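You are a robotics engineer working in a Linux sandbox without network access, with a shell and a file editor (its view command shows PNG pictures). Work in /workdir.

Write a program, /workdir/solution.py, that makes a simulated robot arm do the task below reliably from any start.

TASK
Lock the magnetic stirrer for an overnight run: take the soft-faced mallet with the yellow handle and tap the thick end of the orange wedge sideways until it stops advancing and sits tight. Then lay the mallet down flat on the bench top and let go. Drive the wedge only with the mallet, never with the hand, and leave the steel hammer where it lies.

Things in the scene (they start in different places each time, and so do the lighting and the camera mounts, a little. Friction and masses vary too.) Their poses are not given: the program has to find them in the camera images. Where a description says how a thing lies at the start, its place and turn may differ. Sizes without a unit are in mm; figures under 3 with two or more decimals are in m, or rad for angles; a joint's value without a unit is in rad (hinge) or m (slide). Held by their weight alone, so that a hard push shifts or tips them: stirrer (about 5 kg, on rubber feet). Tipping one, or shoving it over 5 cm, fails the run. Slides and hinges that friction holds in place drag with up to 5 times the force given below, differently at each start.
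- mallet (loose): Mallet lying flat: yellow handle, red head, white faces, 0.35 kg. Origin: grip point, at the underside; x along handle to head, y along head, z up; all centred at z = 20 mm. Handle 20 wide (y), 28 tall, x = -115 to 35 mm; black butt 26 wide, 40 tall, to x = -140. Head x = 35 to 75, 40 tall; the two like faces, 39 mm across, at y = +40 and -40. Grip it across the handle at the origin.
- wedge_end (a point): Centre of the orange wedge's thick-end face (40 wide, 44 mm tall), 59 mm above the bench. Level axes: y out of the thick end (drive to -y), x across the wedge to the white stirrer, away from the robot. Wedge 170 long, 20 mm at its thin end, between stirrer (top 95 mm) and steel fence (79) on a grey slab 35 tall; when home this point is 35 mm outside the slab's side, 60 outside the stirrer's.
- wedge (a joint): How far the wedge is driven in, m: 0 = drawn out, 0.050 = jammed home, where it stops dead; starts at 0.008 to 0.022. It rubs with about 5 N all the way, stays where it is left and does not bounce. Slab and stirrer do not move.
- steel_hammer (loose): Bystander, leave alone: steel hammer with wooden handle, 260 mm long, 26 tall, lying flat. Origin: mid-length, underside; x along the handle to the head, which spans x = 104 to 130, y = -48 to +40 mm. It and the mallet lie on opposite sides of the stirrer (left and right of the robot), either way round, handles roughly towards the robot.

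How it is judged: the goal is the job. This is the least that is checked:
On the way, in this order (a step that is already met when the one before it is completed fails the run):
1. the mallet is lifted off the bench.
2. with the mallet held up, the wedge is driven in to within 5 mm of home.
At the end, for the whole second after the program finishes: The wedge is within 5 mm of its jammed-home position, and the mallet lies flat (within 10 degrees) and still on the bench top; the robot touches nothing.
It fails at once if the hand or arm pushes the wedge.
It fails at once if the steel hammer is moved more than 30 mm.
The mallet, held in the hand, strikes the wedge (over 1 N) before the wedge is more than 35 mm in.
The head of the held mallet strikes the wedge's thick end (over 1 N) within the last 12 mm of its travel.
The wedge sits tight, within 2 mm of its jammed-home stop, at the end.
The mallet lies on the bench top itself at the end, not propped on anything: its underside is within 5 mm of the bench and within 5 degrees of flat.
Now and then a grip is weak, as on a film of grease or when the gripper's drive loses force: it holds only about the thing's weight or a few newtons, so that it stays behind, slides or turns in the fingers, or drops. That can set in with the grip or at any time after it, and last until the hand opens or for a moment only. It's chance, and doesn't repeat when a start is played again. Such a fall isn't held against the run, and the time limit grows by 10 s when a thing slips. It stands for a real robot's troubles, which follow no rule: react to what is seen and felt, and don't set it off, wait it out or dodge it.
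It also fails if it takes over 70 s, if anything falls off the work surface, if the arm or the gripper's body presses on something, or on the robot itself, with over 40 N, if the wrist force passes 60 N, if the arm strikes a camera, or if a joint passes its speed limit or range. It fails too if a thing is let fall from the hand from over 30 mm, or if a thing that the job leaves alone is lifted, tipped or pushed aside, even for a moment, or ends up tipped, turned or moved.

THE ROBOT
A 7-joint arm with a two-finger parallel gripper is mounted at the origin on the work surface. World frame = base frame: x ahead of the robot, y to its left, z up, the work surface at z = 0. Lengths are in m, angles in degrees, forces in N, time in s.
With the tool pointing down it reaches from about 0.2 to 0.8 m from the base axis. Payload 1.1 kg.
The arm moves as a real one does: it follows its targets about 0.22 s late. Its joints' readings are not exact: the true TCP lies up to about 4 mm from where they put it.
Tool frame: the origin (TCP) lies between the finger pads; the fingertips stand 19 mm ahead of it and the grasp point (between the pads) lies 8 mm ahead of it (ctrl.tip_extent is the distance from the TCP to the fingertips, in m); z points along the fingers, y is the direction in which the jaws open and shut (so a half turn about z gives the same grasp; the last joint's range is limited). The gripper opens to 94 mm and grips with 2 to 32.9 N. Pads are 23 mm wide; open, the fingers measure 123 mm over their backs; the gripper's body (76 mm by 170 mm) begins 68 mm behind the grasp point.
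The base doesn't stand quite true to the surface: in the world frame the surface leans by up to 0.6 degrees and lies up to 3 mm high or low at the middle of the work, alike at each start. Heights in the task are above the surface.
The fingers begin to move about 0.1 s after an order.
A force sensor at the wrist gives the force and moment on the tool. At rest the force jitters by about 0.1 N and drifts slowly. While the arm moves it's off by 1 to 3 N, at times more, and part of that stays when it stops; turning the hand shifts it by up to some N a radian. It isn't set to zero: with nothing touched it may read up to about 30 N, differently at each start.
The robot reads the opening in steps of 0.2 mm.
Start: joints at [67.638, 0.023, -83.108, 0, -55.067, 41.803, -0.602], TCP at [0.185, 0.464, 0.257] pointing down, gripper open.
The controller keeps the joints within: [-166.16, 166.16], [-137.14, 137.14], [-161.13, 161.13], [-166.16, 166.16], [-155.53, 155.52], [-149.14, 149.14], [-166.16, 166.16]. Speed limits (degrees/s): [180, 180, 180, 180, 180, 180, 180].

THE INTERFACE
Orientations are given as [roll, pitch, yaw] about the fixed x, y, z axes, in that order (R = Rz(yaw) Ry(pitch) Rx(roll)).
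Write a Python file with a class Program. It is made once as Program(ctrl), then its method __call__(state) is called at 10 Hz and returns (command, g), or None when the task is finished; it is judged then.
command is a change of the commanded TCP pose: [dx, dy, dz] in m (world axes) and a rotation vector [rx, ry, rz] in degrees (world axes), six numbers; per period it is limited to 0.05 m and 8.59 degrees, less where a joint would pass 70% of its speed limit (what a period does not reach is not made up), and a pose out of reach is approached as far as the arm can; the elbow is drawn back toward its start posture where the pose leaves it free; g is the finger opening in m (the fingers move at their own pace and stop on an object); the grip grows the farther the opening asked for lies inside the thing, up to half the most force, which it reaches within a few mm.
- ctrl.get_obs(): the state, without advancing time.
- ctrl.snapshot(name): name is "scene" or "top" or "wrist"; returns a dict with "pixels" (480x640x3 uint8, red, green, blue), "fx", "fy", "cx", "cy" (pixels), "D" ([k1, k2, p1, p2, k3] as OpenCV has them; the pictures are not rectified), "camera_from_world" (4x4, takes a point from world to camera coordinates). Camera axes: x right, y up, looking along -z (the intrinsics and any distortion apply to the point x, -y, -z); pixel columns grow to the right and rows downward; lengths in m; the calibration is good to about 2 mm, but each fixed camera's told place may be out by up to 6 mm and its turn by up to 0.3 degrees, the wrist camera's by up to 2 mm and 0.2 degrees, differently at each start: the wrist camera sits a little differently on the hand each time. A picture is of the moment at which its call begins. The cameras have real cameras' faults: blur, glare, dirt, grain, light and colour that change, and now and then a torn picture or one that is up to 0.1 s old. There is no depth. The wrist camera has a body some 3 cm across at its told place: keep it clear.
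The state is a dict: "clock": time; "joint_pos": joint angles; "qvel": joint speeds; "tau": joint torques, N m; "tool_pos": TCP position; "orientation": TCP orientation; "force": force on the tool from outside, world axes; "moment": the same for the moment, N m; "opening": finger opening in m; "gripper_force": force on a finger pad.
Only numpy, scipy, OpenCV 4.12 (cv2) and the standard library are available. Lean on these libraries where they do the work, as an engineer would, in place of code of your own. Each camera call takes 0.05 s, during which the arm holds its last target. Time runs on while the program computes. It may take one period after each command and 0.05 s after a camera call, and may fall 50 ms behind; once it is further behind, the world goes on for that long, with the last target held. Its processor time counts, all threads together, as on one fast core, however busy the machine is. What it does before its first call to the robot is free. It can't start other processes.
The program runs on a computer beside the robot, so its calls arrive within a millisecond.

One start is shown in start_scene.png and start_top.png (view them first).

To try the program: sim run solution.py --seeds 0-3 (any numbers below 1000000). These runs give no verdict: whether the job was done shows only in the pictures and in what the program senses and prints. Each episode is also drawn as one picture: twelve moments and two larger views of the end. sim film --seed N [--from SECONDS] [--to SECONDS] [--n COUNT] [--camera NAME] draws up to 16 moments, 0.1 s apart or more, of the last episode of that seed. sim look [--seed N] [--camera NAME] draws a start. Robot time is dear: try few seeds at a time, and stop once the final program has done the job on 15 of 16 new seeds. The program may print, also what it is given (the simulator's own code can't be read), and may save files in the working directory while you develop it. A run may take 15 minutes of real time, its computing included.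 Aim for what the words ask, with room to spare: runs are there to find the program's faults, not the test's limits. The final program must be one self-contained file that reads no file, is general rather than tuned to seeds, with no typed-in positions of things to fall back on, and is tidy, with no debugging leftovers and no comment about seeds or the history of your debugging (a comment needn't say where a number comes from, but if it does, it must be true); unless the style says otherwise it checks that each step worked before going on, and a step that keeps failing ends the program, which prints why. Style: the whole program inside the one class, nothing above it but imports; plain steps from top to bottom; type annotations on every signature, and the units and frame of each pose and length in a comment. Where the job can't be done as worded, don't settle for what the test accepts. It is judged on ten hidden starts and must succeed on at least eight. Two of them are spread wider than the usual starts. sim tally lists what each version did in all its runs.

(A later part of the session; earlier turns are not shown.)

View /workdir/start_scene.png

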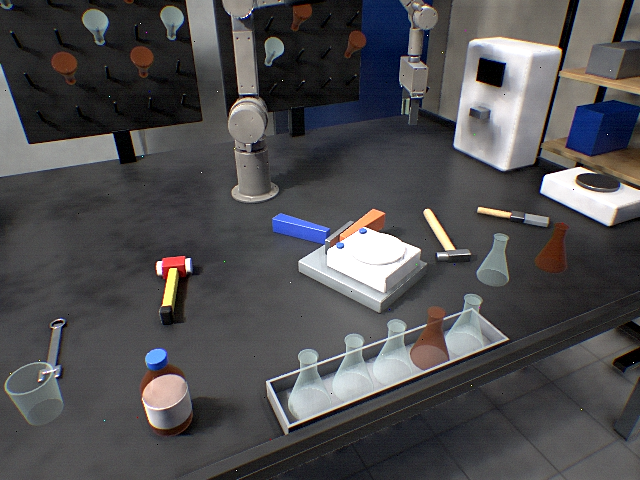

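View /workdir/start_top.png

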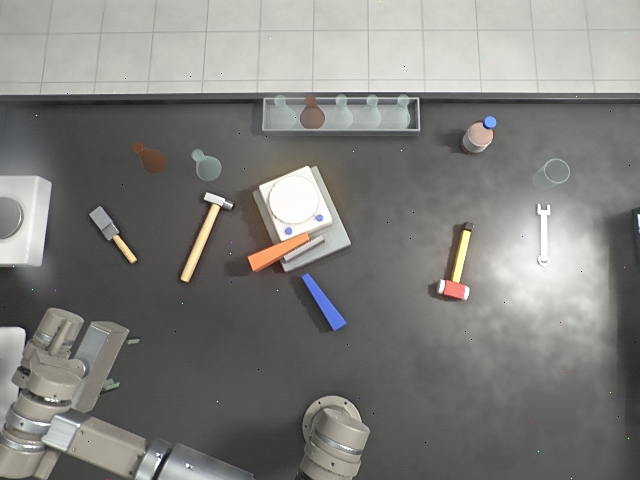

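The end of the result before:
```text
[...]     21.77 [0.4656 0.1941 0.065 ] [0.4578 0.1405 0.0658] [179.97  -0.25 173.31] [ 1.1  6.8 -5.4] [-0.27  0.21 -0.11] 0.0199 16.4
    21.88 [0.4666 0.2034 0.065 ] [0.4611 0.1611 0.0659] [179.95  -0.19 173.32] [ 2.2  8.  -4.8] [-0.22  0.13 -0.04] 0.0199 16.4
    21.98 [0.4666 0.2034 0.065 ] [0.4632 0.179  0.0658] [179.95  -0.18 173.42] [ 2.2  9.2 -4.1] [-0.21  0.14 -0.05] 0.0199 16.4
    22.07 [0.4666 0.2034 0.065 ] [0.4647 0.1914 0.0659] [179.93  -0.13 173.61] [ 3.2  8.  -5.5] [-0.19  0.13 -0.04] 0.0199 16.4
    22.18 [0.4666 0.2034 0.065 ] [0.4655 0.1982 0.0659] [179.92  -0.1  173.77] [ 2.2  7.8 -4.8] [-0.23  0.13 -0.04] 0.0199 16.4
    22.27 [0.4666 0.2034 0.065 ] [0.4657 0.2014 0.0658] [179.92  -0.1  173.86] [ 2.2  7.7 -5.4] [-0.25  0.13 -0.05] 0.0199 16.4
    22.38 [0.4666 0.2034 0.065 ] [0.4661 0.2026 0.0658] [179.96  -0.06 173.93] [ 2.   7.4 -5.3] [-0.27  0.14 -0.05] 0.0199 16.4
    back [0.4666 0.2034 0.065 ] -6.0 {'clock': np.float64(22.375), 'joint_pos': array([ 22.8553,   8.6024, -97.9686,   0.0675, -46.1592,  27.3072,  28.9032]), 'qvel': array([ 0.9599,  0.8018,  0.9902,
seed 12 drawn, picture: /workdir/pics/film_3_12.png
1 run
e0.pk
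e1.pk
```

```bash
cd /workdir; python3 -c "
import pickle,cv2,numpy as np
for k in (0,1):
    m,w,V=pickle.load(open(f'd/e{k}.pk','rb')); print([v['tag'] for v in V])
    I=[V[i]['pixels'][...,::-1] for i in (1,2,3,4,6,7,8,9,10,14,15,-2)]
    cv2.imwrite(f'm{k}.png',np.vstack([np.hstack(I[i*3:i*3+3]) for i in range(4)]))
"
```

View /workdir/m0.png

View /workdir/m1.png

```text
['top', 'wedge', 'wedge', 'mal', 'mal', 'mal', 'grip', 'lift', 'over', 'ready', 'top', 'scene', 'push', 'push', 'push', 'push', 'push', 'back']
['top', 'wedge', 'wedge', 'mal', 'mal', 'mal', 'grip', 'lift', 'over', 'ready', 'top', 'scene', 'push', 'push', 'push', 'push', 'push', 'back']
```

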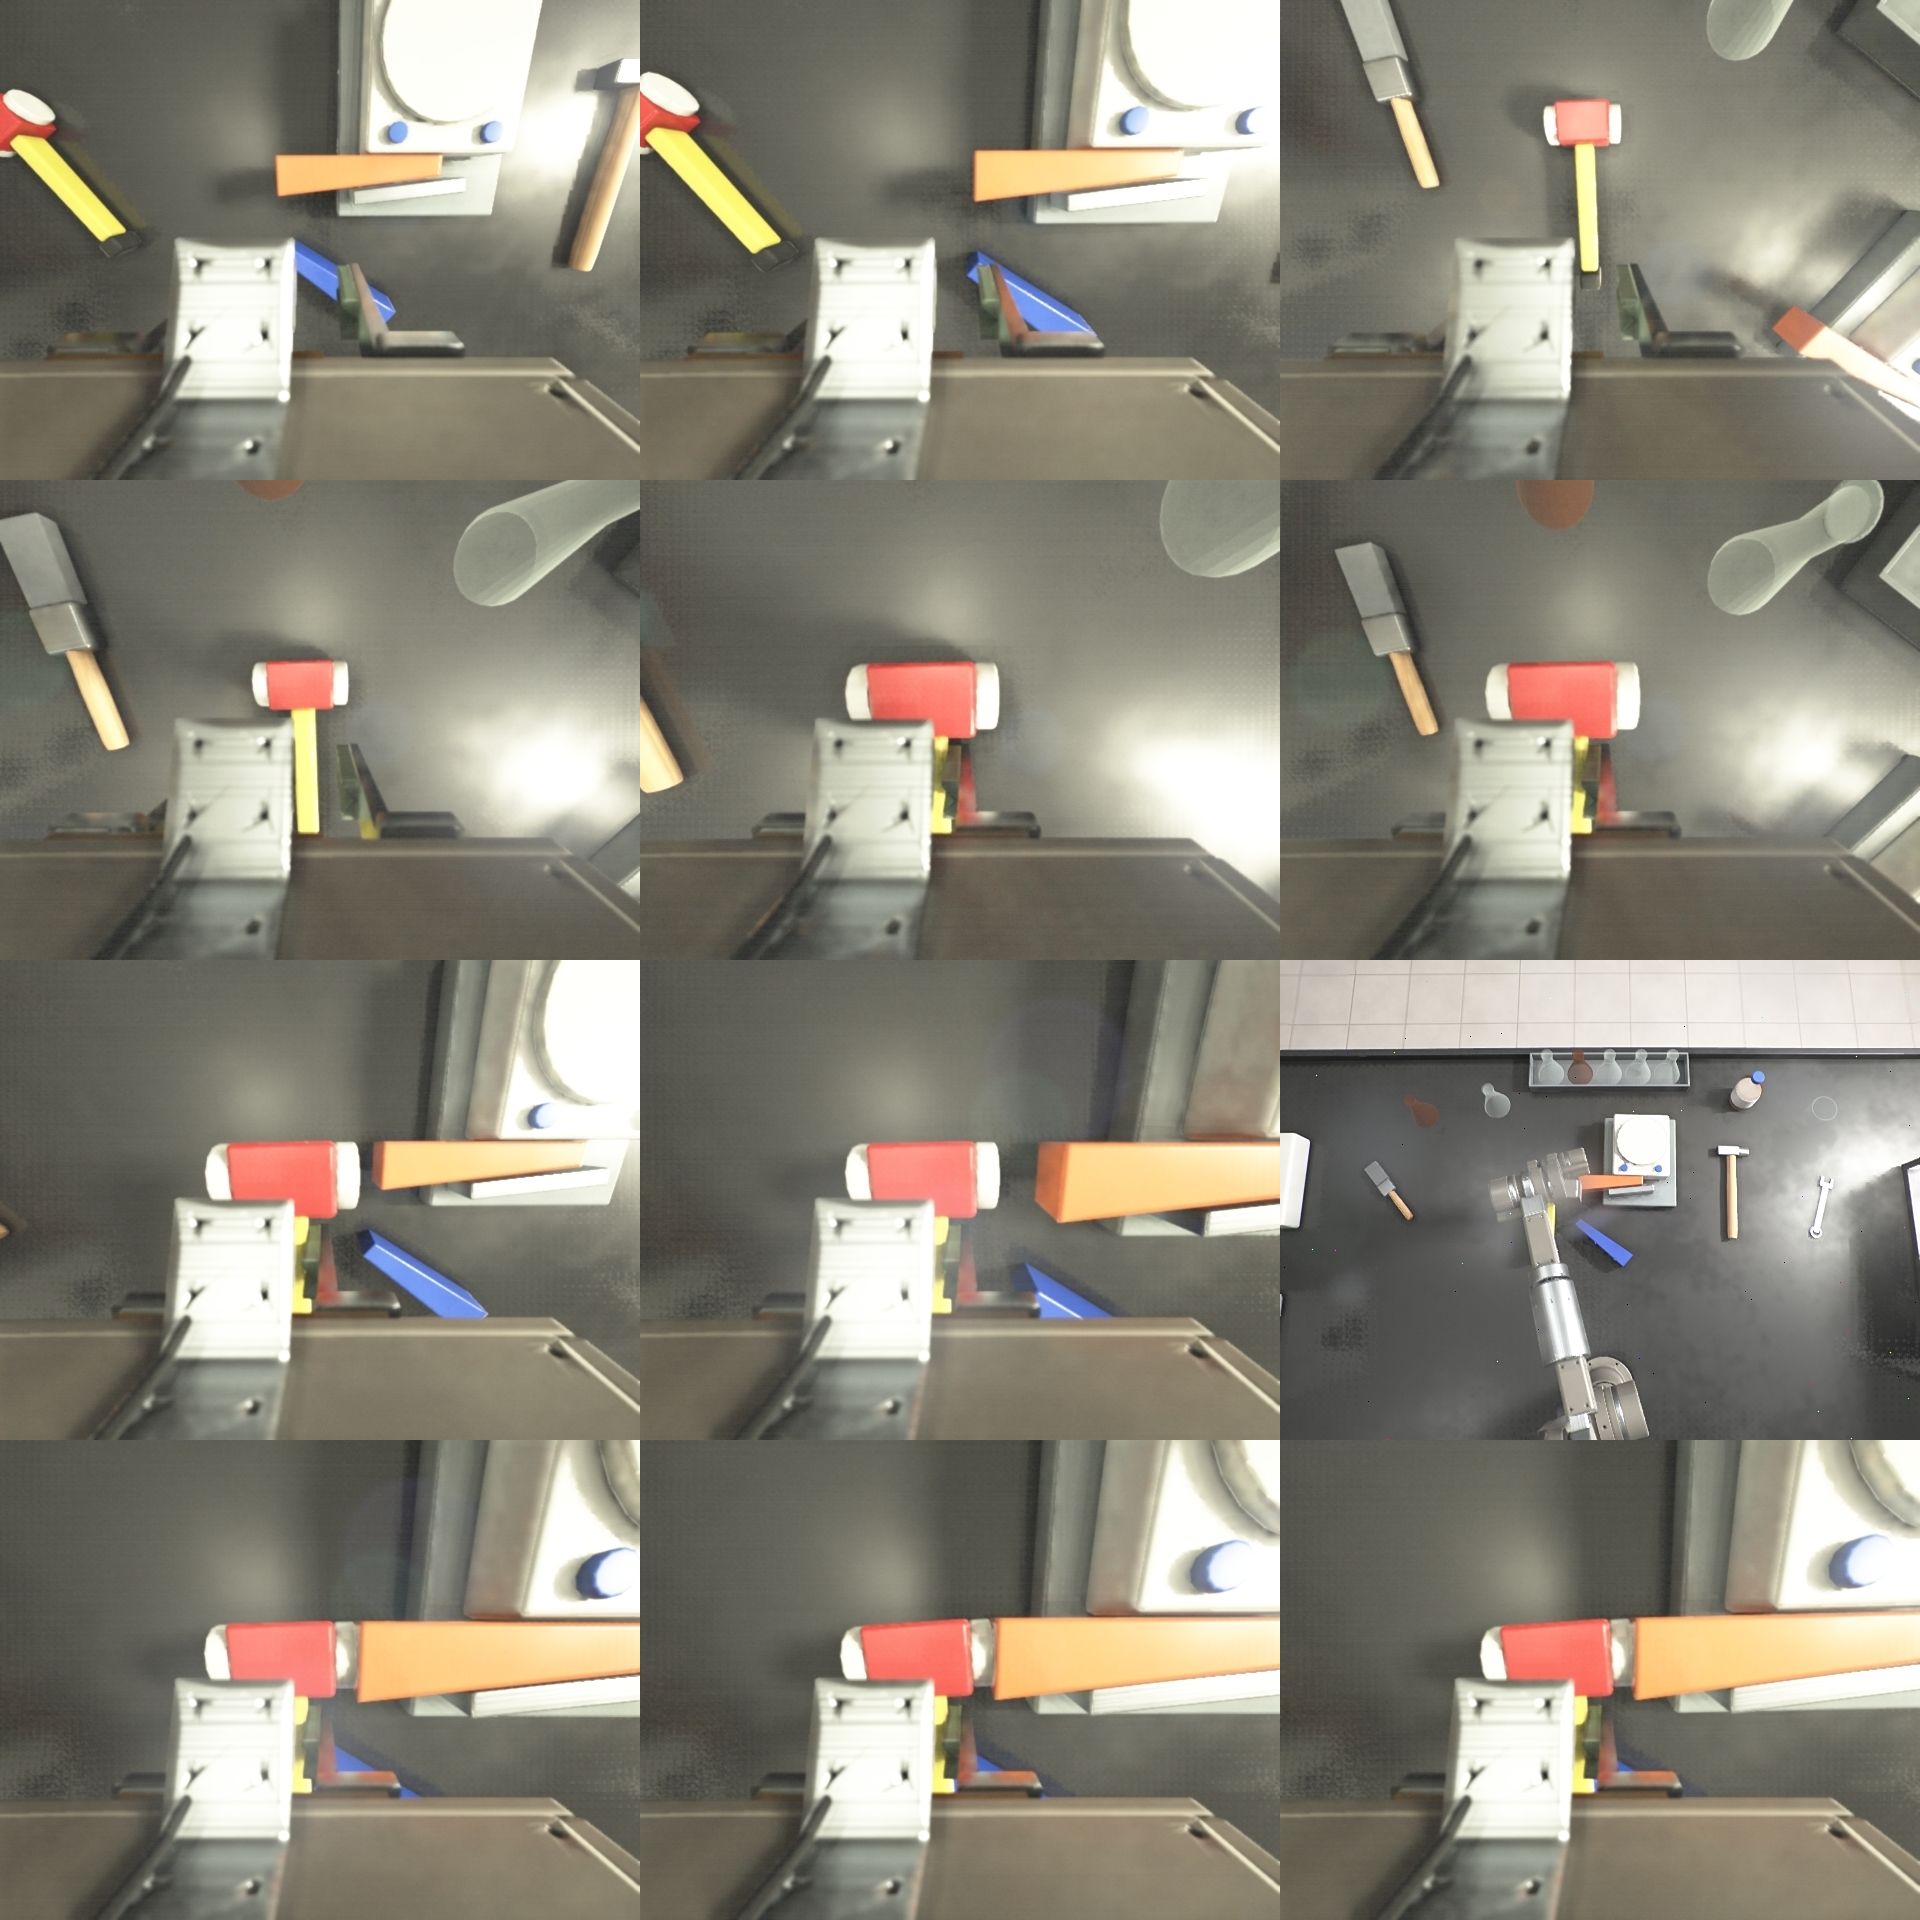

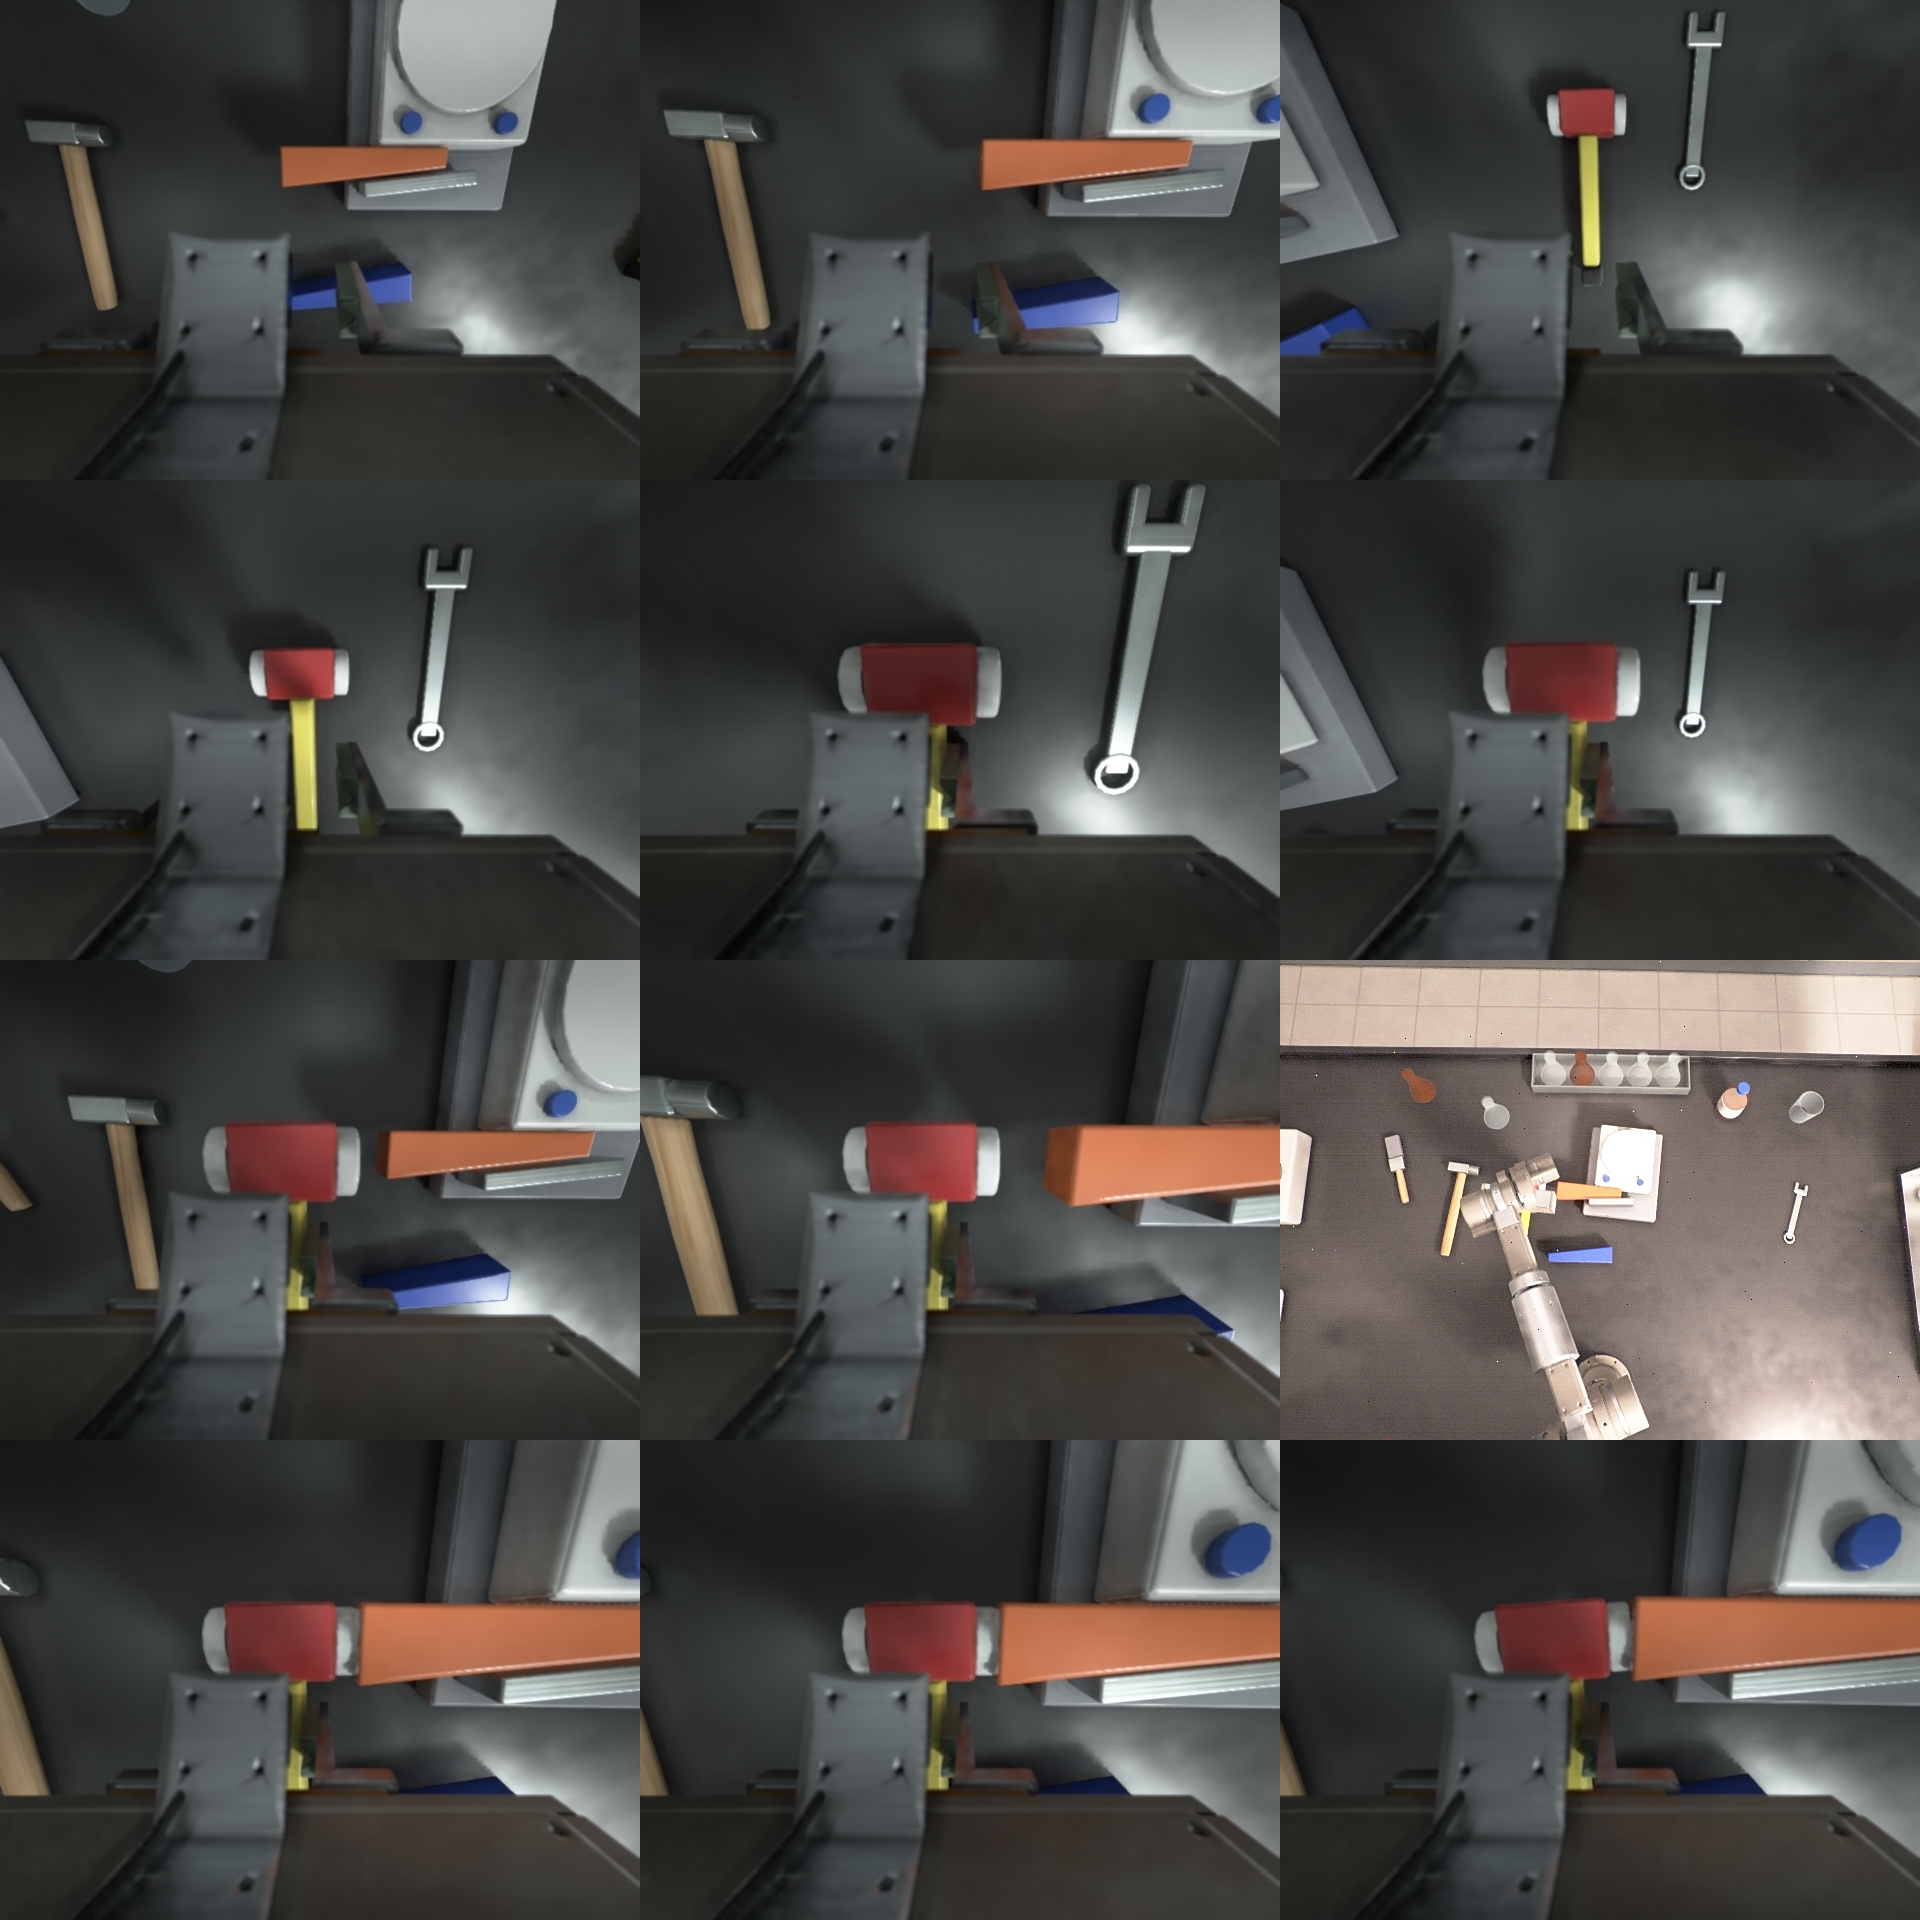

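```bash
cd /workdir; sim tally; for s in $(seq 1 36); do sim look --seed $s --camera wrist >/dev/null; done; python3 -c "
import cv2,numpy as np
I=[cv2.resize(cv2.imread(f'pics/look_{i}.png'),(320,240),interpolation=cv2.INTER_AREA) for i in range(40,76)]
cv2.imwrite('m.png',np.vstack([np.hstack(I[i*6:i*6+6]) for i in range(6)]))"
```

View /workdir/m.png

```text
version 1, probe.py: 1 runs, on seeds 0; peak wrist force 1 N, highest fall 0 mm, largest shift of a thing to be left alone 0 mm
version 2, exp.py: 2 runs, on seeds 0,12; peak wrist force 24 N, highest fall 0 mm, largest shift of a thing to be left alone 0 mm
The program as it stands hasn't run.
```

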